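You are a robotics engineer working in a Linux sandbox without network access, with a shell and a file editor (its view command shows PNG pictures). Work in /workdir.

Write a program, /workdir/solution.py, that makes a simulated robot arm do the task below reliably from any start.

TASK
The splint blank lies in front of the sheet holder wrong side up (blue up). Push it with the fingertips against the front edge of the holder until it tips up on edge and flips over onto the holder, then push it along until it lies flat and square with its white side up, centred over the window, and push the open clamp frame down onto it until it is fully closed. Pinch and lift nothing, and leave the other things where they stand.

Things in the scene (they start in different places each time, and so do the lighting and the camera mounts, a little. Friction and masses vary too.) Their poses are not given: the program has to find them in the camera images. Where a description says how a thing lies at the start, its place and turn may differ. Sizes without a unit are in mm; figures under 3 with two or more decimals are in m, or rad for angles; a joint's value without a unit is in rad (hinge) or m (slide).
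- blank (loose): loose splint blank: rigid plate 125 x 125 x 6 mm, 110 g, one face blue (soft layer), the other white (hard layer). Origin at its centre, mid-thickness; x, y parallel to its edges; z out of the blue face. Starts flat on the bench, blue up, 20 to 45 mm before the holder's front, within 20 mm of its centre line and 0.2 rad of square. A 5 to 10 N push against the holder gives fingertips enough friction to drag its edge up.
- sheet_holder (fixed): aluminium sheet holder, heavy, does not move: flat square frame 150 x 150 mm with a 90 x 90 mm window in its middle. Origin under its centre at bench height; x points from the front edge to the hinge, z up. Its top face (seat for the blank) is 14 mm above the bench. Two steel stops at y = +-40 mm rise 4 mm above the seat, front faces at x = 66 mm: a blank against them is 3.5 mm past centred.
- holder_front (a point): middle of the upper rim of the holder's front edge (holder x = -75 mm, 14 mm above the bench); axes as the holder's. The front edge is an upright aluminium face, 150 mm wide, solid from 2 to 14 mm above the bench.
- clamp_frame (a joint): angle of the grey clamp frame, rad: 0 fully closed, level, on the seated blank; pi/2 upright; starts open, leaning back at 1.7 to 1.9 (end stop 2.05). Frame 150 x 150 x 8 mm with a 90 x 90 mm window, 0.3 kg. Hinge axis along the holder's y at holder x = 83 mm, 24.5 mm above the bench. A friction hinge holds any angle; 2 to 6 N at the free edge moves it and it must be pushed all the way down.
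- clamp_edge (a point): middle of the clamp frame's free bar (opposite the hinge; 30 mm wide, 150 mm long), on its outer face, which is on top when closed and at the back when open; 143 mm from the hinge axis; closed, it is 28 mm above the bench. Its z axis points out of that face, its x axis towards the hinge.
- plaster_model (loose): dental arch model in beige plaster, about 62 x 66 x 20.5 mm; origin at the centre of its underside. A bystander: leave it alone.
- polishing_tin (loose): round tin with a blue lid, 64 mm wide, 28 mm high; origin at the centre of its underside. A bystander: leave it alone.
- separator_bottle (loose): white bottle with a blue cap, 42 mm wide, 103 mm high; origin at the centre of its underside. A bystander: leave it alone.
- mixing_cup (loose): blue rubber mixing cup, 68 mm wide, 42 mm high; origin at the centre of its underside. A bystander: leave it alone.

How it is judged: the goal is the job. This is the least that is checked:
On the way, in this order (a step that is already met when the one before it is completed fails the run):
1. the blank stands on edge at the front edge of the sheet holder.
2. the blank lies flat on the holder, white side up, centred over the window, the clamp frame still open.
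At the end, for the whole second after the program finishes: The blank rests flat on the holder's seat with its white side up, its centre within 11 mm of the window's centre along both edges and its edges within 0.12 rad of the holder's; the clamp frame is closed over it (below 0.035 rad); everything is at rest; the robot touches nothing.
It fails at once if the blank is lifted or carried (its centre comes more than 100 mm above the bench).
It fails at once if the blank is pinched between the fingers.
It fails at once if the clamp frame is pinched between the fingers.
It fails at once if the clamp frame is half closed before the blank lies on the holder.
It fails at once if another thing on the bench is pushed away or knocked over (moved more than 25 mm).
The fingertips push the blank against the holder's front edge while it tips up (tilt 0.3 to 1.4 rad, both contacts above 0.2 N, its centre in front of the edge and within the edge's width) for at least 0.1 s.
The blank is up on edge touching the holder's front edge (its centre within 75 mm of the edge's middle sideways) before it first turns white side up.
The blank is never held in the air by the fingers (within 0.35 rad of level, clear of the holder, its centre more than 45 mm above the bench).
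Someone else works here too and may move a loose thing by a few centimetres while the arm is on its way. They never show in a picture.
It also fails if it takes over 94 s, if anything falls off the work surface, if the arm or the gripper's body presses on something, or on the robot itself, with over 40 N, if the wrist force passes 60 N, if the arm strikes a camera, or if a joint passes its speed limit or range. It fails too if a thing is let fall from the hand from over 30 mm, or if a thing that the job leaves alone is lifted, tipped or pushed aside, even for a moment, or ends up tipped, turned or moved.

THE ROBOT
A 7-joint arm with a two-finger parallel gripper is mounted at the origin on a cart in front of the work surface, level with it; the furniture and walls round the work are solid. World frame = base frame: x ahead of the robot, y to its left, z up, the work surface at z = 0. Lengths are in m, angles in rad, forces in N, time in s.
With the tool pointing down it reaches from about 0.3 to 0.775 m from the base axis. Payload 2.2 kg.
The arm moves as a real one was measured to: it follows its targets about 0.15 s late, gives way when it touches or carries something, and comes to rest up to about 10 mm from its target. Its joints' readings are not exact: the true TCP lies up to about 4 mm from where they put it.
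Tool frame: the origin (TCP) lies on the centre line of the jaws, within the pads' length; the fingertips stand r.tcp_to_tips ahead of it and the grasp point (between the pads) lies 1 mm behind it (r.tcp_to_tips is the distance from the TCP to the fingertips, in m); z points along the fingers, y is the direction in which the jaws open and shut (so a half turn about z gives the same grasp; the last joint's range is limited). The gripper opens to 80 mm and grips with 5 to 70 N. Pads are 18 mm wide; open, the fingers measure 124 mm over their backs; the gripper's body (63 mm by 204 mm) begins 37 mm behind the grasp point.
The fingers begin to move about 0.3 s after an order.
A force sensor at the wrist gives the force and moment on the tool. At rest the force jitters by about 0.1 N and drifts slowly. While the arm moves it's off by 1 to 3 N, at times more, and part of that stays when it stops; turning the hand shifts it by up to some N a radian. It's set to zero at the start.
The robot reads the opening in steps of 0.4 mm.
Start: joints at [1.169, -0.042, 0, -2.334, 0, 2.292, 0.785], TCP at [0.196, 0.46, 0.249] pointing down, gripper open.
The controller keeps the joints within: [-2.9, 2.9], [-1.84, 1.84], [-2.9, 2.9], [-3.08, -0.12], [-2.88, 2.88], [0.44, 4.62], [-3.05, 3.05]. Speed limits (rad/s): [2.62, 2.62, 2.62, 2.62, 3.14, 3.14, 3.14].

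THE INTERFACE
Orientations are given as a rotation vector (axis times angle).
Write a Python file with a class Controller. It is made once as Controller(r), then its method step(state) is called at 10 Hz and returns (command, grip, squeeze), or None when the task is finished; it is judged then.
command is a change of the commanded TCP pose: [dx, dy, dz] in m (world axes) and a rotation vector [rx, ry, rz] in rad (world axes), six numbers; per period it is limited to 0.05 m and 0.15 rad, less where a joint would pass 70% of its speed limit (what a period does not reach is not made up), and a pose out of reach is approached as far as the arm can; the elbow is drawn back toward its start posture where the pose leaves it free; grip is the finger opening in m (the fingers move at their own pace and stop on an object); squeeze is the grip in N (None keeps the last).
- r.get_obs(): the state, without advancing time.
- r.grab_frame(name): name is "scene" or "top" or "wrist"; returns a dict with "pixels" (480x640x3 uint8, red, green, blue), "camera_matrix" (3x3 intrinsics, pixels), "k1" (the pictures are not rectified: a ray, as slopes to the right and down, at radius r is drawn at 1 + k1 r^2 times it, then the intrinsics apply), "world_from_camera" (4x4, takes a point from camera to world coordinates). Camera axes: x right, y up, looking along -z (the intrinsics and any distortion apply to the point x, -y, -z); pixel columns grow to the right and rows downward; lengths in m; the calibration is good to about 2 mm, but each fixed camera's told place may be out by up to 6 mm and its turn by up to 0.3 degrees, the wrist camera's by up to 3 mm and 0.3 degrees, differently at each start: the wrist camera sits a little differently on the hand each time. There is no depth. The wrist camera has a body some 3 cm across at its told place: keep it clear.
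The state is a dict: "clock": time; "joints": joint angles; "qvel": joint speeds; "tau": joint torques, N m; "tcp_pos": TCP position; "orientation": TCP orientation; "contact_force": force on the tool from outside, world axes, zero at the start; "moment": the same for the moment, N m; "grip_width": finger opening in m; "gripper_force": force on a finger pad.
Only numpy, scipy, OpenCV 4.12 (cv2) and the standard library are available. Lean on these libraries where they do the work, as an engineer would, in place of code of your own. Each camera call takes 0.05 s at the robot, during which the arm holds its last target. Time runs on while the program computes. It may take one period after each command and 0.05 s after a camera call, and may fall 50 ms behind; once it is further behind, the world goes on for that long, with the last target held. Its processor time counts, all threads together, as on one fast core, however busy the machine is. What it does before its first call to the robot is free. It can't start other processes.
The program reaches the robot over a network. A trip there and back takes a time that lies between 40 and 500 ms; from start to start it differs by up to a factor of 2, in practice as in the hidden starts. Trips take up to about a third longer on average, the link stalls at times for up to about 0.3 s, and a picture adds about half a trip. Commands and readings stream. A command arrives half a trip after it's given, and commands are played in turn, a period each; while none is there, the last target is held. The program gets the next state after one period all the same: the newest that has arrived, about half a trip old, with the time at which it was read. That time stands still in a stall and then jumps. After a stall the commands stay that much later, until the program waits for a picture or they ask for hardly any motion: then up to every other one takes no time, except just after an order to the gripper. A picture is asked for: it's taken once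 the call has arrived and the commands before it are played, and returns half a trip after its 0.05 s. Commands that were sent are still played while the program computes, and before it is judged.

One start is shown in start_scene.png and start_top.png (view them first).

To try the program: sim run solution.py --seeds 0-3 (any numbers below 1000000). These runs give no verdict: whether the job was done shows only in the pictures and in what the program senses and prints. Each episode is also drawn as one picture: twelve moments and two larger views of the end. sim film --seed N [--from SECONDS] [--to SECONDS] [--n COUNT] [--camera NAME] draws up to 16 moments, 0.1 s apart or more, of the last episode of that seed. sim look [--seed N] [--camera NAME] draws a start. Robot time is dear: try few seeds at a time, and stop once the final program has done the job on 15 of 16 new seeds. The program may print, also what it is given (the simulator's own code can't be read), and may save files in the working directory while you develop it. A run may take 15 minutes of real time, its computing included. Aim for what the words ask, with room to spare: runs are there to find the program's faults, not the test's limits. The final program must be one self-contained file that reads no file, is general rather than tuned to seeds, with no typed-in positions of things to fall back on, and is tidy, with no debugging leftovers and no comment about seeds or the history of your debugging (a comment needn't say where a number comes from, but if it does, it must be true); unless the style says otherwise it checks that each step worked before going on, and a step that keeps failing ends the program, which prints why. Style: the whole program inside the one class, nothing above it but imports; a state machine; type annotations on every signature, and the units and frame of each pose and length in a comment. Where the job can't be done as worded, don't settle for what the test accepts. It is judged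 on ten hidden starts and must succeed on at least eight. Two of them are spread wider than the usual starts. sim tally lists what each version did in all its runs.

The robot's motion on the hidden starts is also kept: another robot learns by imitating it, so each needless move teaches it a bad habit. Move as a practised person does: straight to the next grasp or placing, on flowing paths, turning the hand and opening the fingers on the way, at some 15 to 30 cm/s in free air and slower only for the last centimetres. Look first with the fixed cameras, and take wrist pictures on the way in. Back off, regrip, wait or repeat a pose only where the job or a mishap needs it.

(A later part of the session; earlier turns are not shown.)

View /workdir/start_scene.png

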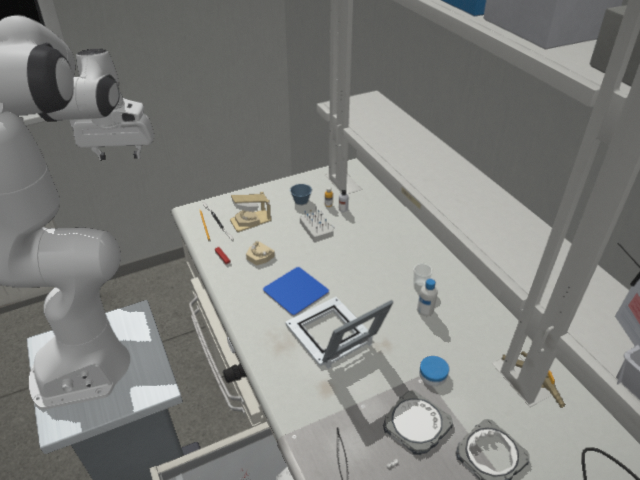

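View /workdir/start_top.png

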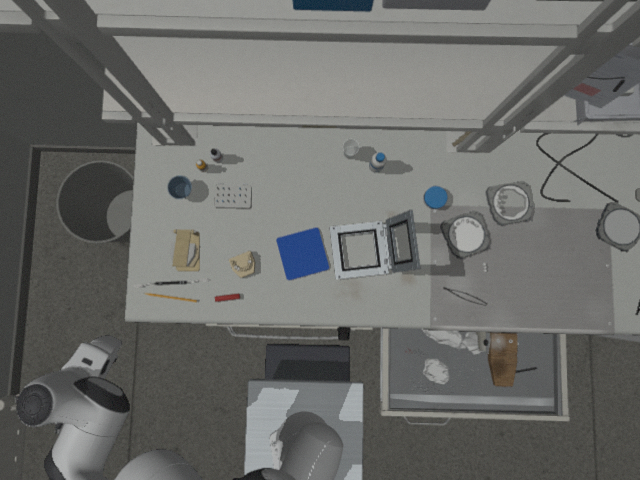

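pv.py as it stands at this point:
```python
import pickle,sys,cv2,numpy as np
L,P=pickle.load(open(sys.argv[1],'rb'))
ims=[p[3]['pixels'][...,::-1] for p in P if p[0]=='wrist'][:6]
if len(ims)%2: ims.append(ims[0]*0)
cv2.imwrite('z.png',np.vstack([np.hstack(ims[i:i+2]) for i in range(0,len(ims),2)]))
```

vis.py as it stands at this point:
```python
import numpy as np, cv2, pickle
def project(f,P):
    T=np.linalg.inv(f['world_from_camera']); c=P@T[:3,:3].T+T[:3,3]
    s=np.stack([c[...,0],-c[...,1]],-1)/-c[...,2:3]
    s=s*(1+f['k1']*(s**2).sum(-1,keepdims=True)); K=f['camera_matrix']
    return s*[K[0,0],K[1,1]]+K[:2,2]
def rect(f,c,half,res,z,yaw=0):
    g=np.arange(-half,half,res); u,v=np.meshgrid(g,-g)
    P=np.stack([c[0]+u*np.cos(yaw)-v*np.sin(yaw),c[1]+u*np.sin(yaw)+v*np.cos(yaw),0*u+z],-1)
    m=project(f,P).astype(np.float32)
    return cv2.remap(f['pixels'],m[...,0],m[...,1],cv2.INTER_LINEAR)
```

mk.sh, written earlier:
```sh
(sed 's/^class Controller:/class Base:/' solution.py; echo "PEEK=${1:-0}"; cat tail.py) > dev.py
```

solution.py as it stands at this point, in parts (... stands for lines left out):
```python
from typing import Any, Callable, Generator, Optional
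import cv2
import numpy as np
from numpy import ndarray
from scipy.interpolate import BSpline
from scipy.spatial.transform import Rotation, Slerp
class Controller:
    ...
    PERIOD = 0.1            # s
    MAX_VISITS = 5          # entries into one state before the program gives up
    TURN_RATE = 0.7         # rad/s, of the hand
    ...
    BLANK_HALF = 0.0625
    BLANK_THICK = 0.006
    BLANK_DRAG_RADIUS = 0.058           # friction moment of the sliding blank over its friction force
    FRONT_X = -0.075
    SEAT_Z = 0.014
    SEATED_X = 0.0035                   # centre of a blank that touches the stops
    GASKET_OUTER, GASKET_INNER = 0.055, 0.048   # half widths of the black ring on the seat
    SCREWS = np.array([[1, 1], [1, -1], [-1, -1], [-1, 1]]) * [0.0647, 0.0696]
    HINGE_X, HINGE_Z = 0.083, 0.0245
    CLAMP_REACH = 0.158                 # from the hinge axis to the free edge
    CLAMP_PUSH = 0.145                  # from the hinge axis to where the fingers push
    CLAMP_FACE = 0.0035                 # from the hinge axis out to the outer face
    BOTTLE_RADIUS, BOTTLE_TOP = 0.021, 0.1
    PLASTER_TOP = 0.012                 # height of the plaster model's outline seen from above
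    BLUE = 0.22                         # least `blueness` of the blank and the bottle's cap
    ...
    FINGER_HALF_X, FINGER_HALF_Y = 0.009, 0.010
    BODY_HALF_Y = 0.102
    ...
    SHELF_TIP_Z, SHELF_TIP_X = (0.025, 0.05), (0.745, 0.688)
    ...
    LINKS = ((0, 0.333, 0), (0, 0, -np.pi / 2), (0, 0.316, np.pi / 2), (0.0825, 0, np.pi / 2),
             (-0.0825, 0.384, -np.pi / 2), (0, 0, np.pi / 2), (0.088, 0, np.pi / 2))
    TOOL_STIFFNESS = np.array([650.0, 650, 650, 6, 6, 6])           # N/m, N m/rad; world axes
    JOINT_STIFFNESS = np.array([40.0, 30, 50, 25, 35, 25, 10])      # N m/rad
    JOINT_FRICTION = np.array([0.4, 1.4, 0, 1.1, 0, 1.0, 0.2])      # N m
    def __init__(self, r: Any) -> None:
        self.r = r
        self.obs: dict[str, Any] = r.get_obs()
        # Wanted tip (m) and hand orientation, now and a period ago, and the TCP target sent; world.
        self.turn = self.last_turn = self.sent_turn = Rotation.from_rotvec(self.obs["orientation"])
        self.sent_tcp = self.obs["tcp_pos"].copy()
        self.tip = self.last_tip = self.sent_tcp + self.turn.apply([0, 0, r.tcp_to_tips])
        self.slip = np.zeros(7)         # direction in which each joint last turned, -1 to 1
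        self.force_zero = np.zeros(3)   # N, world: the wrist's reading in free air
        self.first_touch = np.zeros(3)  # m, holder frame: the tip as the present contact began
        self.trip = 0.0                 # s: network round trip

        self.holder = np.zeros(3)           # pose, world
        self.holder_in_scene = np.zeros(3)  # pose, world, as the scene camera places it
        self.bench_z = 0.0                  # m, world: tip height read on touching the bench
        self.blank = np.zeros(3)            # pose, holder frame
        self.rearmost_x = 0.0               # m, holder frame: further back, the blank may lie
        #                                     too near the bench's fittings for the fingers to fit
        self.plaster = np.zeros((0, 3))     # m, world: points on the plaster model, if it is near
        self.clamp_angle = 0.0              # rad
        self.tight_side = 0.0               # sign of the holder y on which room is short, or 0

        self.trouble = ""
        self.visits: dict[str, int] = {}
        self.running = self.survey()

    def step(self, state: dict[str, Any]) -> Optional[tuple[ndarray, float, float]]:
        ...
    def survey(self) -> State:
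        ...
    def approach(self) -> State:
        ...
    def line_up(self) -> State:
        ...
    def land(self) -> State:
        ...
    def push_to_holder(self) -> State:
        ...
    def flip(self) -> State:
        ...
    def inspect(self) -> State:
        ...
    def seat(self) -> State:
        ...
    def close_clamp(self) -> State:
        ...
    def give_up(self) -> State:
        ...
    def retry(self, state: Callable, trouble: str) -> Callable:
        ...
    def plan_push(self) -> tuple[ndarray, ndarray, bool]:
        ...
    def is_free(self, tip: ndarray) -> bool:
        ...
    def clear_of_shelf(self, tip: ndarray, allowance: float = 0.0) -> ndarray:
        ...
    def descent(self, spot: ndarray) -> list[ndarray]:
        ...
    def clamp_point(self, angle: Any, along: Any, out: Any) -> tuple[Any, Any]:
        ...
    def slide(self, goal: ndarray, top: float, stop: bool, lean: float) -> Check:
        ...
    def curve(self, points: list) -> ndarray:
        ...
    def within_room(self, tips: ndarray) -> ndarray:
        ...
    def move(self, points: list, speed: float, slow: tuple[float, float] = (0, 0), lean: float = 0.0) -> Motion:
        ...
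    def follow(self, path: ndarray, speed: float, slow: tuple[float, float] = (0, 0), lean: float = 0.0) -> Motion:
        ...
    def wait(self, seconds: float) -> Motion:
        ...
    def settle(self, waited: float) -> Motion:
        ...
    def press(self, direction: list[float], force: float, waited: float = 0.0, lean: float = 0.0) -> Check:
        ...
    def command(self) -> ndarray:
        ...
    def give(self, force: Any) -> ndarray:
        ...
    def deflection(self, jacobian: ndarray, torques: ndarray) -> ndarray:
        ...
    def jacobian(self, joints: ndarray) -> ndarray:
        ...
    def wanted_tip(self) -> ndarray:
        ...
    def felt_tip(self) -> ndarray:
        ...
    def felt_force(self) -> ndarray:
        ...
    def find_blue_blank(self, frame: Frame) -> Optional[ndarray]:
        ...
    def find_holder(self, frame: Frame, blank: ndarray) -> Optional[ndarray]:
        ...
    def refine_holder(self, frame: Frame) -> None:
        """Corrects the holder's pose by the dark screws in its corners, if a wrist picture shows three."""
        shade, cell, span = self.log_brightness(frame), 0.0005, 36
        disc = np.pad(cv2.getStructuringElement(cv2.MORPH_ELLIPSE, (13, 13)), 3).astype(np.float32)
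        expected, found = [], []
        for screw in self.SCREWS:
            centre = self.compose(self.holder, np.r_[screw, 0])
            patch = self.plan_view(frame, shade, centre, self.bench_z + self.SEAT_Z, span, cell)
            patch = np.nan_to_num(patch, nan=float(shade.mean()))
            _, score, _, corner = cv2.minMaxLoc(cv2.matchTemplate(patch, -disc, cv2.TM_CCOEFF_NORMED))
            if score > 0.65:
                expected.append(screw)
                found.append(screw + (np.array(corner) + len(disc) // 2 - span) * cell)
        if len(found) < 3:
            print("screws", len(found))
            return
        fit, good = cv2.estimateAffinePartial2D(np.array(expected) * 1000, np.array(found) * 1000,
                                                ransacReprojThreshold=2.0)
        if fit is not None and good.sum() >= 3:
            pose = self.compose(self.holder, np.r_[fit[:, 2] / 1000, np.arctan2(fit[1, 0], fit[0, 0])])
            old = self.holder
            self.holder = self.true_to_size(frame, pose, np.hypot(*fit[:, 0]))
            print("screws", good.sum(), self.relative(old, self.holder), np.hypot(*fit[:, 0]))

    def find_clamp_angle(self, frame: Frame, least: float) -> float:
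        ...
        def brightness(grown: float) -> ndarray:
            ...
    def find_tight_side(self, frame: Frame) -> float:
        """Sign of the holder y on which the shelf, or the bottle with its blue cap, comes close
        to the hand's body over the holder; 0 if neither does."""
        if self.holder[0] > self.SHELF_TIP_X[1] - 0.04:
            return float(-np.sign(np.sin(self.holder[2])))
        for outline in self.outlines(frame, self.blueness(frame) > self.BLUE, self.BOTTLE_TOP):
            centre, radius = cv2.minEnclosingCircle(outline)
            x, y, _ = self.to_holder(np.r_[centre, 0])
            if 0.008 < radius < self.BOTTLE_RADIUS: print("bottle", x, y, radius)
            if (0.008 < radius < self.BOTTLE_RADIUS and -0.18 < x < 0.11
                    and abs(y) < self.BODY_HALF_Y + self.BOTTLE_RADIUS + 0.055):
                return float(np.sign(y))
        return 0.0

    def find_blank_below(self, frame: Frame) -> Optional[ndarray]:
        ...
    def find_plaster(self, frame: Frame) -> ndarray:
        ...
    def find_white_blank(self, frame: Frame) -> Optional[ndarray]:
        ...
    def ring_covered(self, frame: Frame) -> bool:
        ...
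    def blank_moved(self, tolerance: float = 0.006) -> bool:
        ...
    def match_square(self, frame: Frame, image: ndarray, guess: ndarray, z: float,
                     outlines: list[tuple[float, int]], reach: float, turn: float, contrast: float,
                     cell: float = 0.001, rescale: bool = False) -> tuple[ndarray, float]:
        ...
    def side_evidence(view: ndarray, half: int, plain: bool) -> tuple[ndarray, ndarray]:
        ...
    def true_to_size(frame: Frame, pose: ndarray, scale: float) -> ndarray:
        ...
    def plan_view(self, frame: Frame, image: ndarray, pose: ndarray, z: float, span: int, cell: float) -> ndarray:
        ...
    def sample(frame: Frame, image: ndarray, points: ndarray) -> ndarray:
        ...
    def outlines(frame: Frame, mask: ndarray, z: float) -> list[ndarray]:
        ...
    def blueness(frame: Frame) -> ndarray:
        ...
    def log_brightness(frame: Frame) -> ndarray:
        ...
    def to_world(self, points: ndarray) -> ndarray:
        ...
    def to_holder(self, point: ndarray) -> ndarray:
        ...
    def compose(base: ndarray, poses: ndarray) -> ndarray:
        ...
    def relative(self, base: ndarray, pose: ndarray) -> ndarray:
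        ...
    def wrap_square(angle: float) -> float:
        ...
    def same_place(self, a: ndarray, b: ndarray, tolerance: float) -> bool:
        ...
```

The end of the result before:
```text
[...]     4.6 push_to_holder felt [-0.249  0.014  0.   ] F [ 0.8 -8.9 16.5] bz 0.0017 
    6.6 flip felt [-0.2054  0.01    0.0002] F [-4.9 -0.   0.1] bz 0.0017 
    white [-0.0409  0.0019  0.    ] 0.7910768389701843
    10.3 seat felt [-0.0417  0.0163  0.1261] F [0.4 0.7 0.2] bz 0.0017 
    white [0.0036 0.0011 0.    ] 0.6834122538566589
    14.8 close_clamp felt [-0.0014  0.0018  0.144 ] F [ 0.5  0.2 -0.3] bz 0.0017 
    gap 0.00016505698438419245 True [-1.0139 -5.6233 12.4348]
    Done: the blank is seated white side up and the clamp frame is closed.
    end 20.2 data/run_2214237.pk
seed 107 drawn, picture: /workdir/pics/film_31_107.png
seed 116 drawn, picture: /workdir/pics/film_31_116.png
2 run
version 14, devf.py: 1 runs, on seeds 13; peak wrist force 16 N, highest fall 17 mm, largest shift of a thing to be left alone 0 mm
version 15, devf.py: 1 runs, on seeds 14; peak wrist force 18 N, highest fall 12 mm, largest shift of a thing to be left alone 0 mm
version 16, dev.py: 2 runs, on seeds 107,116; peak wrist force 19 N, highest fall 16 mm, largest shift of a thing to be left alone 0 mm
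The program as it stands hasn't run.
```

```bash
cd /workdir; cp solution.py solution_dbg.py; python3 - <<'E'
import re
s=open('solution.py').read()
def rep(a,b):
    global s
    assert a in s, a
    s=s.replace(a,b)
rep("""            if 0.008 < radius < self.BOTTLE_RADIUS: print("bottle", x, y, radius)\n""","")
s=re.sub(r'^ *print\("(gap|holder|screws|clamp|blue|white|plaster|ring|scene)".*\n','',s,flags=re.M)
rep("            old = self.holder\n","")
rep("""        self.rearmost_x = 0.0               # m, holder frame: further back, the blank may lie
        #                                     too near the bench's fittings for the fingers to fit
""","""        self.rearmost_x = 0.0               # m, holder frame: a blank moved behind this may be hemmed in
""")
open('solution.py','w').write(s)
E
awk 'length>120{print FILENAME": "FNR": "length}' solution.py; sed -n 1,400p solution.py
```

```text
from typing import Any, Callable, Generator, Optional

import cv2
import numpy as np
from numpy import ndarray
from scipy.interpolate import BSpline
from scipy.spatial.transform import Rotation, Slerp


class Controller:
    """Flips the splint blank onto the sheet holder, seats it and closes the clamp frame.

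    A state machine: each state is a generator that yields once per period and returns the
    next state. The fingers stay shut throughout, so nothing can come between them.

        survey > approach > (line_up) > land > push_to_holder > flip > inspect > seat
               > inspect > close_clamp

    Units: m, rad, N, s. Frames:
      world:  the robot's base frame, as the joint readings and the cameras give it.
      holder: origin under the holder's centre, x towards the hinge, z up from the bench.
    A "pose" is (x, y, yaw) on the bench. A "tip" is the point (x, y, z) in the middle of
    the shut fingers' end face.
    """

    Frame = dict[str, Any]
    Motion = Generator[None, None, None]
    Check = Generator[None, None, bool]
    State = Generator[None, None, Optional[Callable]]

    PERIOD = 0.1            # s
    MAX_VISITS = 5          # entries into one state before the program gives up
    TURN_RATE = 0.7         # rad/s, of the hand

    # Things, m; places are in the holder frame.
    BLANK_HALF = 0.0625
    BLANK_THICK = 0.006
    BLANK_DRAG_RADIUS = 0.058           # friction moment of the sliding blank over its friction force
    FRONT_X = -0.075
    SEAT_Z = 0.014
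    SEATED_X = 0.0035                   # centre of a blank that touches the stops
    GASKET_OUTER, GASKET_INNER = 0.055, 0.048   # half widths of the black ring on the seat
    SCREWS = np.array([[1, 1], [1, -1], [-1, -1], [-1, 1]]) * [0.0647, 0.0696]
    HINGE_X, HINGE_Z = 0.083, 0.0245
    CLAMP_REACH = 0.158                 # from the hinge axis to the free edge
    CLAMP_PUSH = 0.145                  # from the hinge axis to where the fingers push
    CLAMP_FACE = 0.0035                 # from the hinge axis out to the outer face
    BOTTLE_RADIUS, BOTTLE_TOP = 0.021, 0.1
    PLASTER_TOP = 0.012                 # height of the plaster model's outline seen from above
    BLUE = 0.22                         # least `blueness` of the blank and the bottle's cap

    # Hand, m from its centre line: along the holder's x, and along its y.
    FINGER_HALF_X, FINGER_HALF_Y = 0.009, 0.010
    BODY_HALF_Y = 0.102

    # The shelf over the back of the bench limits the tip's world x (m) by the tip's world z (m):
    # low down, the hand's body passes under it.
    SHELF_TIP_Z, SHELF_TIP_X = (0.025, 0.05), (0.745, 0.688)

    # Arm: modified Denavit-Hartenberg rows (a in m, d in m, alpha in rad) and a model of
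    # its compliance and dry friction, estimated from its tracking error.
    LINKS = ((0, 0.333, 0), (0, 0, -np.pi / 2), (0, 0.316, np.pi / 2), (0.0825, 0, np.pi / 2),
             (-0.0825, 0.384, -np.pi / 2), (0, 0, np.pi / 2), (0.088, 0, np.pi / 2))
    TOOL_STIFFNESS = np.array([650.0, 650, 650, 6, 6, 6])           # N/m, N m/rad; world axes
    JOINT_STIFFNESS = np.array([40.0, 30, 50, 25, 35, 25, 10])      # N m/rad
    JOINT_FRICTION = np.array([0.4, 1.4, 0, 1.1, 0, 1.0, 0.2])      # N m

    def __init__(self, r: Any) -> None:
        self.r = r
        self.obs: dict[str, Any] = r.get_obs()
        # Wanted tip (m) and hand orientation, now and a period ago, and the TCP target sent; world.
        self.turn = self.last_turn = self.sent_turn = Rotation.from_rotvec(self.obs["orientation"])
        self.sent_tcp = self.obs["tcp_pos"].copy()
        self.tip = self.last_tip = self.sent_tcp + self.turn.apply([0, 0, r.tcp_to_tips])
        self.slip = np.zeros(7)         # direction in which each joint last turned, -1 to 1
        self.force_zero = np.zeros(3)   # N, world: the wrist's reading in free air
        self.first_touch = np.zeros(3)  # m, holder frame: the tip as the present contact began
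        self.trip = 0.0                 # s: network round trip

        self.holder = np.zeros(3)           # pose, world
        self.holder_in_scene = np.zeros(3)  # pose, world, as the scene camera places it
        self.bench_z = 0.0                  # m, world: tip height read on touching the bench
        self.blank = np.zeros(3)            # pose, holder frame
        self.rearmost_x = 0.0               # m, holder frame: a blank moved behind this may be hemmed in
        self.plaster = np.zeros((0, 3))     # m, world: points on the plaster model, if it is near
        self.clamp_angle = 0.0              # rad
        self.tight_side = 0.0               # sign of the holder y on which room is short, or 0

        self.trouble = ""
        self.visits: dict[str, int] = {}
        self.running = self.survey()

    def step(self, state: dict[str, Any]) -> Optional[tuple[ndarray, float, float]]:
        touched_before, self.obs = self.obs["gripper_force"] > 0.3, state
        if not touched_before:
            self.first_touch = self.felt_tip()
        while True:
            try:
                next(self.running)
                return self.command(), 0.0, 5.0
            except StopIteration as ended:
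                following = ended.value
            if following is None:
                return None
            name = following.__name__
            self.visits[name] = self.visits.get(name, 0) + 1
            self.running = following() if self.visits[name] <= self.MAX_VISITS else self.give_up()

    # ---------------------------------------------------------------- states

    def survey(self) -> State:
        """Finds the blank, the holder, the clamp frame and the bottle with the fixed cameras."""
        top = self.r.grab_frame("top")
        asked = self.r.get_obs()["clock"]
        scene = self.r.grab_frame("scene")
        self.trip = np.clip((self.r.get_obs()["clock"] - asked - 0.05) / 1.5, 0.04, 0.7)
        blank, blank_in_scene = self.find_blue_blank(top), self.find_blue_blank(scene)
        holder = None if blank is None else self.find_holder(top, blank)
        if holder is None or blank_in_scene is None:
            return self.retry(self.survey, "the fixed cameras do not show the blank and the holder")
        self.holder = holder
        self.holder_in_scene = holder + (blank_in_scene - blank) * [1, 1, 0]
        self.blank = self.relative(holder, blank)
        self.rearmost_x = self.blank[0] - 0.012
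        self.clamp_angle = self.find_clamp_angle(top, 1.5)
        self.tight_side = self.find_tight_side(top)
        self.holder = (holder + self.holder_in_scene) / 2
        yield
        return self.approach

    def approach(self) -> State:
        """Goes above the blank's rear edge and ties the fixed cameras' view to the hand's."""
        here, above = self.wanted_tip(), self.plan_push()[0] + [0, 0, 0.11]
        share = 0.75 if here[2] > above[2] else 0.0     # keep high on the way in; rise first if low
        via = np.r_[here[:2] + share * (above - here)[:2], max(here[2], above[2])]
        yield from self.move([via, above], 0.27)
        frame = self.r.grab_frame("wrist")
        seen, self.plaster = self.find_blank_below(frame), self.find_plaster(frame)
        if seen is None or not self.same_place(seen, self.blank, 0.012):
            self.blank_moved()
            if seen is None or not self.same_place(seen, self.blank, 0.025):
                return self.retry(self.approach, "the blank is not where it was seen")
        self.holder = self.compose(self.holder, (seen - self.blank) * [1, 1, 0])
        return self.land if self.plan_push()[2] else self.line_up

    def line_up(self) -> State:
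        """Slides a blank that cannot be pushed from where it lies to just in front of the holder."""
        goal = self.clear_of_shelf(np.array([self.FRONT_X - self.BLANK_HALF - 0.013, 0, 0]), 0.025)
        if (yield from self.slide(goal, self.BLANK_THICK, False, 0.0)):
            self.blank[:2] = goal[:2]
        yield from self.move([self.wanted_tip() + [0, 0, 0.04], self.plan_push()[0] + [0, 0, 0.04]], 0.18)
        self.blank_moved(0.0)
        return self.land if self.plan_push()[2] else self.retry(self.line_up, "there is no good way to push the blank")

    def land(self) -> State:
        """Sets the fingertips on the bench behind the blank, and checks that it is still there."""
        spot = self.plan_push()[0]
        yield from self.move(self.descent(spot) + [spot + self.give([0, 0, -3.0])], 0.18, slow=(0.014, 0.04))
        if self.blank_moved():
            return self.retry(self.approach, "the blank was moved")
        if not (yield from self.press([0, 0, -1], 2.5, waited=self.trip)):
            return self.retry(self.approach, "the fingers did not meet the bench")
        if abs(self.felt_tip()[2] + self.bench_z) > 0.009:
            return self.retry(self.approach, "the fingers came down on something")
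        self.bench_z += self.felt_tip()[2]
        return self.push_to_holder

    def push_to_holder(self) -> State:
        """Pushes the blank square against the holder's front edge."""
        start, end = (tip + [0, 0, 0.0004] for tip in self.plan_push()[:2])
        firm = self.give([6.5, 0, 0])
        yield from self.move([start, start + [0.01, 0, 0], end, end + firm], 0.06)
        clear = self.clear_of_shelf(end)
        if abs(clear[1] - end[1]) > 0.003:
            yield from self.move([end - firm, clear - firm, clear + firm], 0.08)
        pressed = yield from self.press([1, 0, 0], 4.5)
        if pressed and abs(self.felt_tip()[0] - end[0]) < 0.018:
            return self.flip
        yield from self.move([self.wanted_tip() + [-0.025, 0, 0.04]], 0.15)
        self.blank_moved()
        return self.retry(self.approach, "the blank did not come to lie against the holder")

    def flip(self) -> State:
        """Swings the blank's rear edge up and over, pushing it towards its front edge."""
        length, here, felt = 2 * self.BLANK_HALF, self.wanted_tip(), self.felt_tip()
        pivot = np.array([felt[0] + length, here[1], here[2]])
        tilt = np.linspace(0, 1.85, 60)
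        inset = np.interp(tilt, [0, 0.1, 1.65, 1.85], [here[0] - felt[0], 0.010, 0.009, 0.003])
        arc = pivot + (length - inset)[:, None] * np.c_[-np.cos(tilt), 0 * tilt, np.sin(tilt)]
        yield from self.follow(np.vstack([arc, arc[-1] + [0.012, 0, 0.012]]), 0.09, slow=(0.075, 0.06))
        yield from self.wait(0.3)
        return self.inspect

    def inspect(self) -> State:
        """Checks from above which side of the blank is up and how it lies on the holder."""
        frame = self.r.grab_frame("wrist")
        self.force_zero = self.r.get_obs()["contact_force"].copy()
        self.refine_holder(frame)
        seen = self.find_white_blank(frame)
        if seen is None:
            if self.blank_moved(0.0):
                return self.retry(self.approach, "the blank did not turn over")
            yield from self.move([[-0.02, 0, 0.16]], 0.15)
            return self.retry(self.inspect, "the blank cannot be seen on the holder")
        self.blank = seen
        if abs(seen[0] - self.SEATED_X / 2) < 0.006 and abs(seen[1]) < 0.0065 and abs(seen[2]) < 0.06:
            return self.close_clamp
        return self.retry(self.seat, "the blank is not over the window") if "seat" in self.visits else self.seat

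    def seat(self) -> State:
        """Slides the blank along the holder, to the centre line and square against the stops."""
        goal, top = np.array([self.SEATED_X, 0, 0]), self.SEAT_Z + self.BLANK_THICK
        yield from self.slide(goal, top, True, 0.35 * self.tight_side)
        yield from self.move([self.wanted_tip() + [-0.012, 0, 0.04], [0, 0, 0.15]], 0.22)
        return self.inspect

    def close_clamp(self) -> State:
        """Reaches over the clamp frame, swings it down onto the blank and lifts the hand."""
        y = -0.03 * self.tight_side
        x, z = self.clamp_point(np.linspace(self.clamp_angle, 0, 50), self.CLAMP_PUSH, self.CLAMP_FACE)
        arc = np.c_[x + self.FINGER_HALF_X, np.full(50, y), z]
        edge_x, edge_z = self.clamp_point(self.clamp_angle, self.CLAMP_REACH, self.CLAMP_FACE)
        behind, over = max(edge_x, x[0]) + self.FINGER_HALF_X + 0.022, edge_z + 0.04
        here = self.wanted_tip()
        reach = self.curve([[here[0], here[1], over], [behind, y, over], [behind, y, z[0]], arc[3]])
        path = np.vstack([reach, arc[4:], arc[-1] + self.give([0, 0, -8.0])])
        yield from self.follow(path, 0.16, slow=(0.028, 0.04))
        pressed = yield from self.press([0, 0, -1], 8.0)
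        gap = self.felt_tip()[2] - z[-1]
        if gap > 0.0025:
            pressed = yield from self.press([0, 0, -1], 16.0)
            gap = self.felt_tip()[2] - z[-1]
        yield from self.move([self.wanted_tip() + [-0.01, 0, 0.1]], 0.2)
        if pressed and abs(gap) < 0.0035:
            print("Done: the blank is seated white side up and the clamp frame is closed.")
            return None
        self.clamp_angle = self.find_clamp_angle(self.r.grab_frame("scene"), 0.0)
        return self.retry(self.close_clamp, "the clamp frame did not close")

    def give_up(self) -> State:
        print(f"Giving up: {self.trouble}.")
        if "approach" in self.visits:
            yield from self.move([self.wanted_tip() + [0, 0, 0.05]], 0.1)
        return None

    def retry(self, state: Callable, trouble: str) -> Callable:
        print(f"Setback: {trouble}.")
        self.trouble = trouble
        return state

    # ---------------------------------------------------------------- planning

    def plan_push(self) -> tuple[ndarray, ndarray, bool]:
        """The tip behind the blank and the tip with the blank against the holder (m, holder
        frame), and whether that push leads to a good flip. The fingers push off centre, so that
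        the blank turns square and drifts towards the centre line on the way (quasi-static
        pushing without slip), but further aside if the plaster model is in the way."""
        x, y, yaw = self.blank
        half, squaring = self.BLANK_HALF, yaw * self.BLANK_DRAG_RADIUS**2
        travel = max(self.FRONT_X - half - x, half * abs(yaw), 0.005)
        drift = np.clip(-y, -0.3 * travel, 0.3 * travel)
        ideal = np.clip((squaring - half * drift) / travel + half * yaw / 2, -0.025, 0.025)
        plans = []
        for offset in sorted(np.r_[ideal, np.arange(-0.035, 0.036, 0.005)], key=lambda o: abs(o - ideal)):
            drift = (squaring - (offset - half * yaw / 2) * travel) / half
            start = self.compose(self.blank, np.array([-half - self.FINGER_HALF_X - 0.009, offset, 0])) * [1, 1, 0]
            end = np.array([self.FRONT_X - 2 * half - self.FINGER_HALF_X, y + drift + offset, 0])
            good = (x > self.rearmost_x and abs(y + drift) < 0.026 and abs(drift) < 0.5 * travel + 0.01
                    and abs(self.clear_of_shelf(end)[1] - y - drift) < 0.042
                    and self.to_world(start)[0] < self.SHELF_TIP_X[0])
            plans.append((start, end, good and self.is_free(start)))
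            if plans[-1][2]:
                return plans[-1]
        return plans[0]

    def is_free(self, tip: ndarray) -> bool:
        """Whether the fingers, at `tip` (m, holder frame), keep clear of the plaster model."""
        apart = (self.plaster - self.to_world(tip)) @ Rotation.from_euler("z", self.holder[2]).as_matrix()
        return not np.any((np.abs(apart[:, 0]) < 0.017) & (np.abs(apart[:, 1]) < 0.025))

    def clear_of_shelf(self, tip: ndarray, allowance: float = 0.0) -> ndarray:
        """`tip` (m, holder frame), moved along y until the hand can swing up from there over the
        holder's front, give or take `allowance` (m)."""
        swing = self.to_world(np.array([tip, [self.FRONT_X / 2, tip[1], 0]]))
        excess = max(swing[:, 0].max() - self.SHELF_TIP_X[1] - allowance, 0)
        return tip + [0, excess * np.sin(self.holder[2]), 0]

    def descent(self, spot: ndarray) -> list[ndarray]:
        """Points (tips, holder frame) for a curve that comes down on `spot` from above."""
        height = self.wanted_tip()[2] - spot[2]
        return [spot + [0, 0, 0.5 * height], spot + [0, 0, 0.2 * height]]

    def clamp_point(self, angle: Any, along: Any, out: Any) -> tuple[Any, Any]:
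        """Holder x and z (m) of a point `along` the clamp frame from its hinge and `out` of it."""
        return (self.HINGE_X - along * np.cos(angle) + out * np.sin(angle),
                self.HINGE_Z + along * np.sin(angle) + out * np.cos(angle))

    # ---------------------------------------------------------------- motion

    def slide(self, goal: ndarray, top: float, stop: bool, lean: float) -> Check:
        """Puts the fingertips on the blank's upper face (`top` m high) and pushes it along to the
        pose `goal` (holder frame); with `stop`, straight along x at the end and firmly against
        what is there. Pushed beside the line through its centre, the blank turns square on the
        way. False if the fingers do not meet the blank."""
        shift = (goal - self.blank) * [1, 1, 0]
        run_in = np.array([0.008 * stop, 0, 0])
        travel = max(np.linalg.norm(shift + run_in), 0.005)
        heading = (shift + run_in) / travel
        beside = np.clip(self.blank[2] * self.BLANK_DRAG_RADIUS**2 / travel, -0.02, 0.02)
        lowest_corner = self.FINGER_HALF_Y * np.array([0, np.sign(lean), abs(np.sin(lean))])
        start = np.r_[self.blank[:2], top] + beside * np.cross([0, 0, 1], heading) + lowest_corner
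        down = self.give([0, 0, -5.0])
        yield from self.move(self.descent(start) + [start + down], 0.2, slow=(0.018, 0.04), lean=lean)
        touched = yield from self.press([0, 0, -1], 2.5, lean=lean)
        if not touched or abs(self.felt_tip()[2] - start[2]) > 0.008:
            return False
        end = self.first_touch + shift + self.give(2.0 * heading + [0, 0, -6.0])
        yield from self.move([end - run_in, end - run_in / 2, end + run_in], 0.06, lean=lean)
        yield from self.wait(0.1)
        return True

    def curve(self, points: list) -> ndarray:
        """A smooth path from the wanted tip, rounding `points`, to the last one; m, holder frame."""
        control = [self.wanted_tip(), *(self.to_holder(self.within_room(np.array(p))) for p in points)]
        degree = min(2, len(points))
        knots = np.r_[[0] * degree, np.linspace(0, 1, len(control) - degree + 1), [1] * degree]
        return BSpline(knots, np.array(control), degree)(np.linspace(0, 1, 80))

    def within_room(self, tips: ndarray) -> ndarray:
        """`tips` (m, holder frame) in the world, drawn back where the hand would meet the shelf."""
        tips = self.to_world(tips)
        tips[..., 0] = np.minimum(tips[..., 0], np.interp(tips[..., 2], self.SHELF_TIP_Z, self.SHELF_TIP_X))
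        return tips

    def move(self, points: list, speed: float, slow: tuple[float, float] = (0, 0), lean: float = 0.0) -> Motion:
        yield from self.follow(self.curve(points), speed, slow, lean)

    def follow(self, path: ndarray, speed: float, slow: tuple[float, float] = (0, 0), lean: float = 0.0) -> Motion:
        """Runs along `path` (tips, holder frame) at `speed` (m/s), over its last `slow[0]` m at
        `slow[1]` m/s. On the way the hand turns square to the holder, its camera behind the
        fingers, pointing down but for a `lean` (rad) about the holder's x."""
        path = self.within_room(path)
        length = np.r_[0, np.cumsum(np.linalg.norm(np.diff(path, axis=0), axis=1))]
        total, accel = max(length[-1], 1e-4), max(2.0 * speed, 0.2)
        marks = np.linspace(0, total, 200)
        middle = (marks[1:] + marks[:-1]) / 2
        speeds = np.minimum(np.sqrt(2 * accel * np.minimum(middle, total - middle)), speed)
        if slow[1]:
            braking = np.sqrt(slow[1]**2 + 2 * accel * np.maximum(total - slow[0] - middle, 0))
            speeds = np.minimum(speeds, braking)
        times = np.r_[0, np.cumsum(np.diff(marks) / speeds)]
        goal = Rotation.from_euler("xz", [np.pi - lean, self.holder[2] + np.pi])
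        turning = Slerp([0, 1], Rotation.concatenate([self.turn, goal]))
        duration = max(times[-1], (goal * self.turn.inv()).magnitude() / self.TURN_RATE)
        for t in np.linspace(0, times[-1], int(np.ceil(duration / self.PERIOD)) + 1)[1:]:
            done = np.interp(t, times, marks)
            self.tip = np.array([np.interp(done, length, axis) for axis in path.T])
            self.turn = turning(min(done / max(total - slow[0], total / 2), 1))
            yield

    def wait(self, seconds: float) -> Motion:
        for _ in range(round(seconds / self.PERIOD)):
            yield

    def settle(self, waited: float) -> Motion:
        """Holds the target until the readings show the arm at rest, `waited` s after its last move."""
        yield from self.wait(self.trip + 0.1 - waited)
        for _ in range(15):
            before = self.obs
            yield
            elapsed = self.obs["clock"] - before["clock"]
            if np.linalg.norm(self.obs["tcp_pos"] - before["tcp_pos"]) < 0.006 * elapsed:
                return

    def press(self, direction: list[float], force: float, waited: float = 0.0, lean: float = 0.0) -> Check:
        """Goes on along `direction` (holder frame) until it meets `force` (N); False if it doesn't."""
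        for attempt in range(5):
            yield from self.settle(0.0 if attempt else waited)
            missing = force + self.felt_force() @ direction
            if missing <= 0:
                return True
            further = self.give(min(missing + 1.0, 6.0) * np.array(direction))
            yield from self.move([self.wanted_tip() + further], 0.04, lean=lean)
        return False

    def command(self) -> ndarray:
        """The change of TCP target for the wanted tip and orientation. The target leads by the
        deflection that it takes to overcome the friction of the joints that have to turn."""
        jacobian = self.jacobian(self.obs["joints"])
        motion = np.r_[self.tip - self.last_tip, (self.turn * self.last_turn.inv()).as_rotvec()]
        self.last_tip, self.last_turn = self.tip, self.turn
        free = [0, 1, 3, 4, 5, 6]       # the arm's controller keeps the third joint near zero
        turns = np.linalg.lstsq(jacobian[:, free], motion, rcond=0.01)[0]
        self.slip[free] = np.clip(self.slip[free] + np.clip(turns / 0.002, -0.7, 0.7), -1, 1)
        lead = self.deflection(jacobian, self.JOINT_FRICTION * self.slip)
        tcp = self.tip - self.turn.apply([0, 0, self.r.tcp_to_tips]) + lead[:3]
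        turn = Rotation.from_rotvec(lead[3:]) * self.turn
        change = np.r_[tcp - self.sent_tcp, (turn * self.sent_turn.inv()).as_rotvec()]
        self.sent_tcp, self.sent_turn = tcp, turn
        return change
```

```bash
cd /workdir; python3 - <<'E'
s=open('solution.py').read()
def rep(a,b):
    global s
    assert a in s, a
    s=s.replace(a,b)
rep("""    the shut fingers' end face.
""","""    the shut fingers' end face. Within the states, all tips, offsets and tolerances are in m
    in the holder frame, forces in N in its axes, and speeds in m/s.
""")
rep("""    BLUE = 0.22                         # least `blueness` of the blank and the bottle's cap
""","")
rep("""    TURN_RATE = 0.7         # rad/s, of the hand
""","""    TURN_RATE = 0.7         # rad/s, of the hand
    BLUE = 0.22             # least `blueness` of the blank and of the bottle's cap
""")
rep("13, 0, 0]), 0.025)\n","13, 0, 0]), 0.015)\n        goal[1] = np.clip(goal[1], -0.022, 0.022)\n")
rep("- y - drift) < 0.042","- y - drift) < 0.048")
rep("""        return self.land if self.plan_push()[2] else self.retry(self.line_up, "there is no good way to push the blank")
""","""        if self.plan_push()[2]:
            return self.land
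        return self.retry(self.line_up, "there is no good way to push the blank")
""")
rep("""        if abs(clear[1] - end[1]) > 0.003:
""","""        if abs(clear[1] - end[1]) > 0.003:      # the swing would meet the shelf: shift along the edge
""")
rep("""        tilt = np.linspace(0, 1.85, 60)
""","""        tilt = np.linspace(0, 1.85, 60)         # rad: until the blank is well past upright
        # The target runs this far (m) inside the rear edge's circle, which keeps up about 7 N.
""")
rep("""        y = -0.03 * self.tight_side
""","""        y = -0.03 * self.tight_side             # m: where along the free bar the fingers push
""")
rep("""        gap = self.felt_tip()[2] - z[-1]
        if gap > 0.0025:""","""        gap = self.felt_tip()[2] - z[-1]        # m: fingertips above a closed frame's outer face
        if gap > 0.0025:""")
rep("""        what is there. Pushed beside the line through its centre, the blank turns square on the
        way. False if the fingers do not meet the blank.""","""        what is there. The hand leans by `lean` (rad). The fingers press beside the line through
        the blank's centre, to turn it towards square. False if they do not meet the blank.""")
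rep("""        travel = max(self.FRONT_X - half - x, half * abs(yaw), 0.005)
""","""        # In m: the blank's travel along x, its drift along y, the fingers' offset along its rear edge.
        travel = max(self.FRONT_X - half - x, half * abs(yaw), 0.005)
""")
open('solution.py','w').write(s)
E
awk 'length>120{print FNR": "length}' solution.py; grep -n "print(" solution.py; sim run solution.py --seeds 2000-2007
```

```text
240:            print("Done: the blank is seated white side up and the clamp frame is closed.")
246:        print(f"Giving up: {self.trouble}.")
252:        print(f"Setback: {trouble}.")
seed 2000: ran (21.92 s, 0.22 s of it while the program computed)
  peaks (forces smoothed over 0.04 s; joint_speed as a share of its limit): {'wrist_N': 18.72, 'joint_speed': 0.26}
  printed:
    Done: the blank is seated white side up and the clamp frame is closed.
seed 2001: ran (21.35 s, 0.36 s of it while the program computed)
  peaks (forces smoothed over 0.04 s; joint_speed as a share of its limit): {'wrist_N': 19.02, 'joint_speed': 0.32}
  printed:
    Done: the blank is seated white side up and the clamp frame is closed.
seed 2002: ran (21.14 s, 0.23 s of it while the program computed)
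  peaks (forces smoothed over 0.04 s; joint_speed as a share of its limit): {'wrist_N': 17.53, 'joint_speed': 0.41}
  printed:
    Done: the blank is seated white side up and the clamp frame is closed.
seed 2003: ran (21.13 s, 0.22 s of it while the program computed)
  peaks (forces smoothed over 0.04 s; joint_speed as a share of its limit): {'wrist_N': 18.91, 'joint_speed': 0.33}
  printed:
    Done: the blank is seated white side up and the clamp frame is closed.
seed 2004: ran (21.07 s, 0.33 s of it while the program computed)
  peaks (forces smoothed over 0.04 s; joint_speed as a share of its limit): {'wrist_N': 18.48, 'joint_speed': 0.37}
  printed:
    Done: the blank is seated white side up and the clamp frame is closed.
seed 2005: ran (33.31 s, 0.57 s of it while the program computed)
  peaks (forces smoothed over 0.04 s; joint_speed as a share of its limit): {'wrist_N': 19.27, 'joint_speed': 0.34}
  printed:
    Setback: the blank is not over the window.
    Setback: the blank is not over the window.
    Setback: the blank is not over the window.
    Setback: the blank is not over the window.
    Giving up: the blank is not over the window.
seed 2006: ran (21.6 s, 0.32 s of it while the program computed)
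  peaks (forces smoothed over 0.04 s; joint_speed as a share of its limit): {'wrist_N': 16.65, 'joint_speed': 0.42}
  printed:
    Done: the blank is seated white side up and the clamp frame is closed.
seed 2007: ran (22.45 s, 0.55 s of it while the program computed)
  peaks (forces smoothed over 0.04 s; joint_speed as a share of its limit): {'wrist_N': 16.51, 'joint_speed': 0.36}
  printed:
    Done: the blank is seated white side up and the clamp frame is closed.
seed 2000 drawn, picture: /workdir/pics/film_39_2000.png
seed 2001 drawn, picture: /workdir/pics/film_39_2001.png
seed 2002 drawn, picture: /workdir/pics/film_39_2002.png
seed 2003 drawn, picture: /workdir/pics/film_39_2003.png
seed 2004 drawn, picture: /workdir/pics/film_39_2004.png
seed 2005 drawn, picture: /workdir/pics/film_39_2005.png
seed 2006 drawn, picture: /workdir/pics/film_39_2006.png
seed 2007 drawn, picture: /workdir/pics/film_39_2007.png
8 run
```

View /workdir/pics/film_39_2005.png

```bash
cd /workdir; sh mk.sh 0; sim run dev.py --seeds 2005 | grep -v drawn; f=$(ls -t data/run_*.pk | head -1); python3 pv.py $f; python3 - $f <<'E'
import pickle,sys,numpy as np
from solution import Controller
np.set_printoptions(precision=4,suppress=True)
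o,d=pickle.load(open('data/g0_959.pk','rb'))
class Rb:
    tcp_to_tips=.008
    def get_obs(s): return o
c=Controller(Rb()); L,P=pickle.load(open(sys.argv[1],'rb'))
for p in [p for p in P if p[1]=='inspect']:
    c.holder=p[4];c.bench_z=p[5];c.refine_holder(p[3]);print(c.relative(p[4],c.holder),c.find_white_blank(p[3]))
E
```

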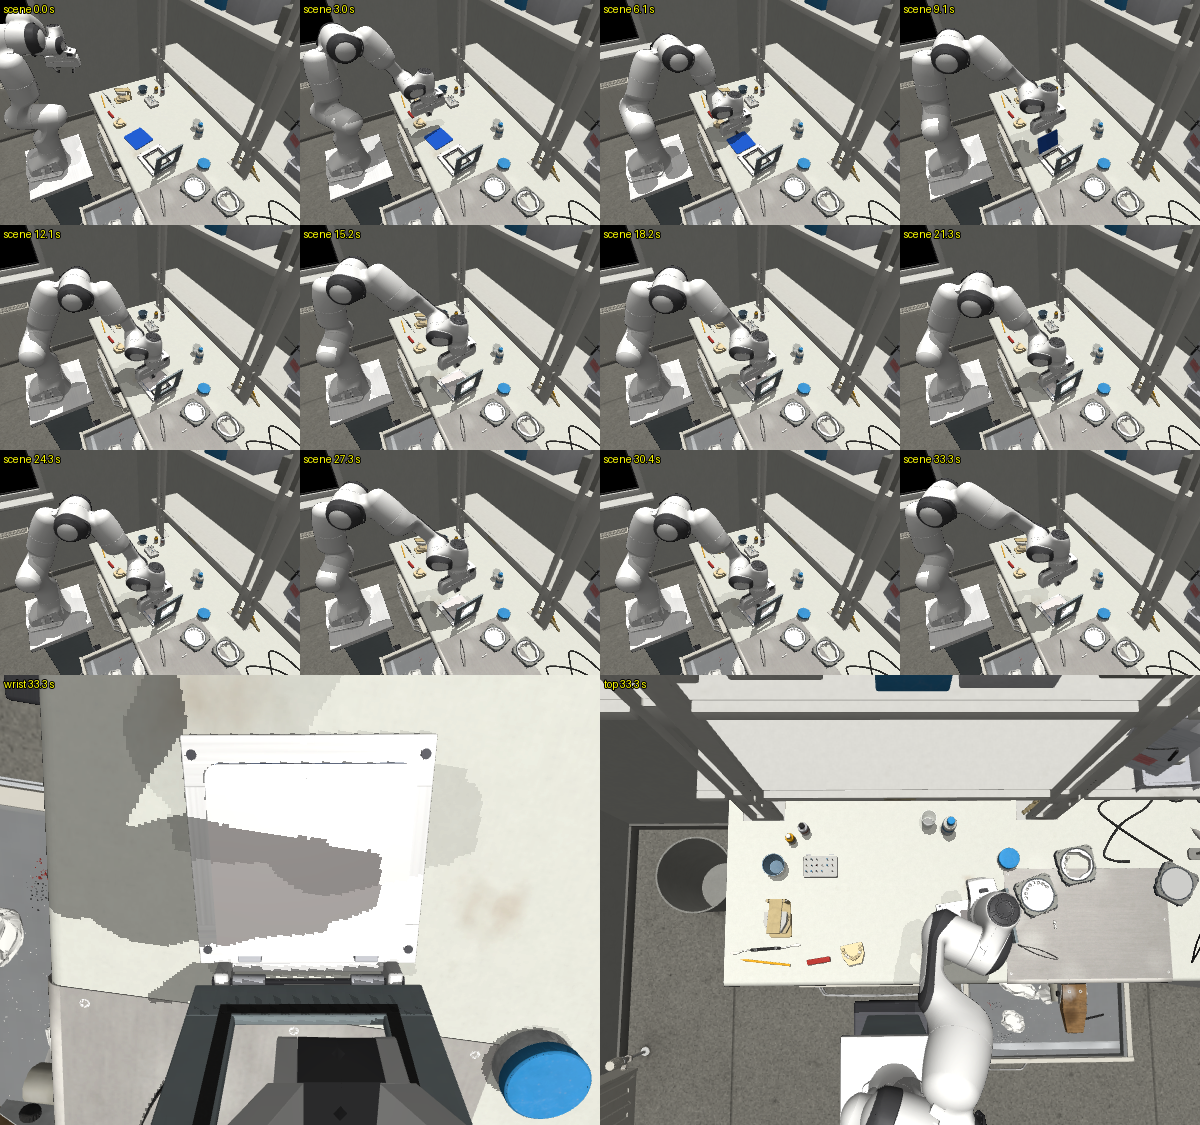

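```text
seed 2005: ran (33.31 s, 0.57 s of it while the program computed)
  peaks (forces smoothed over 0.04 s; joint_speed as a share of its limit): {'wrist_N': 19.27, 'joint_speed': 0.34}
  printed:
    0.0 survey felt [-0.7072 -0.1708  0.2403] F [0. 0. 0.] bz 0.0000 
    0.5 approach felt [-0.7072 -0.1708  0.2403] F [ 0.1  0.  -0.1] bz 0.0000 trip 0.08
    2.9 land felt [-0.2793 -0.0015  0.1255] F [-0.7  0.5  1.1] bz 0.0000 
    4.8 push_to_holder felt [-0.2637  0.0088  0.    ] F [-0.1 -7.9 17.4] bz 0.0011 
    6.6 flip felt [-0.208   0.0135  0.0003] F [-6.5 -4.4 10.2] bz 0.0011 
    10.2 seat felt [-0.0409  0.0164  0.13  ] F [ 0.2 -0.3  0.3] bz 0.0011 
    Setback: the blank is not over the window.
    Setback: the blank is not over the window.
    Setback: the blank is not over the window.
    Setback: the blank is not over the window.
    Giving up: the blank is not over the window.
    30.9 give_up felt [0.0001 0.0026 0.1322] F [-0.7 -0.  -0.7] bz 0.0011 
    end 31.9 data/run_2217686.pk
1 run
[ 0.0027 -0.001  -0.0022] [-0.0398  0.0029  0.    ]
[-0.0003 -0.0004  0.    ] [ 0.0007 -0.007   0.    ]
[ 0.0001 -0.0001  0.0006] [0.0029 0.0088 0.    ]
[-0.0001  0.0001  0.    ] [ 0.0029 -0.008   0.    ]
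[-0.0002 -0.0001  0.0016] [0.0029 0.0088 0.    ]
```

```bash
cd /workdir; python3 - <<'E'
from vis import *
L,P=pickle.load(open('data/run_2217686.pk','rb')); W=[p for p in P if p[1]=='inspect']
h=W[2][4]
ims=[rect(p[3],h[:2],0.105,0.00033,0.02+p[5],h[2])[...,::-1] for p in W[:4]]
cv2.imwrite('z.png',np.vstack([np.hstack(ims[:2]),np.hstack(ims[2:])]))
E
```

View /workdir/z.png

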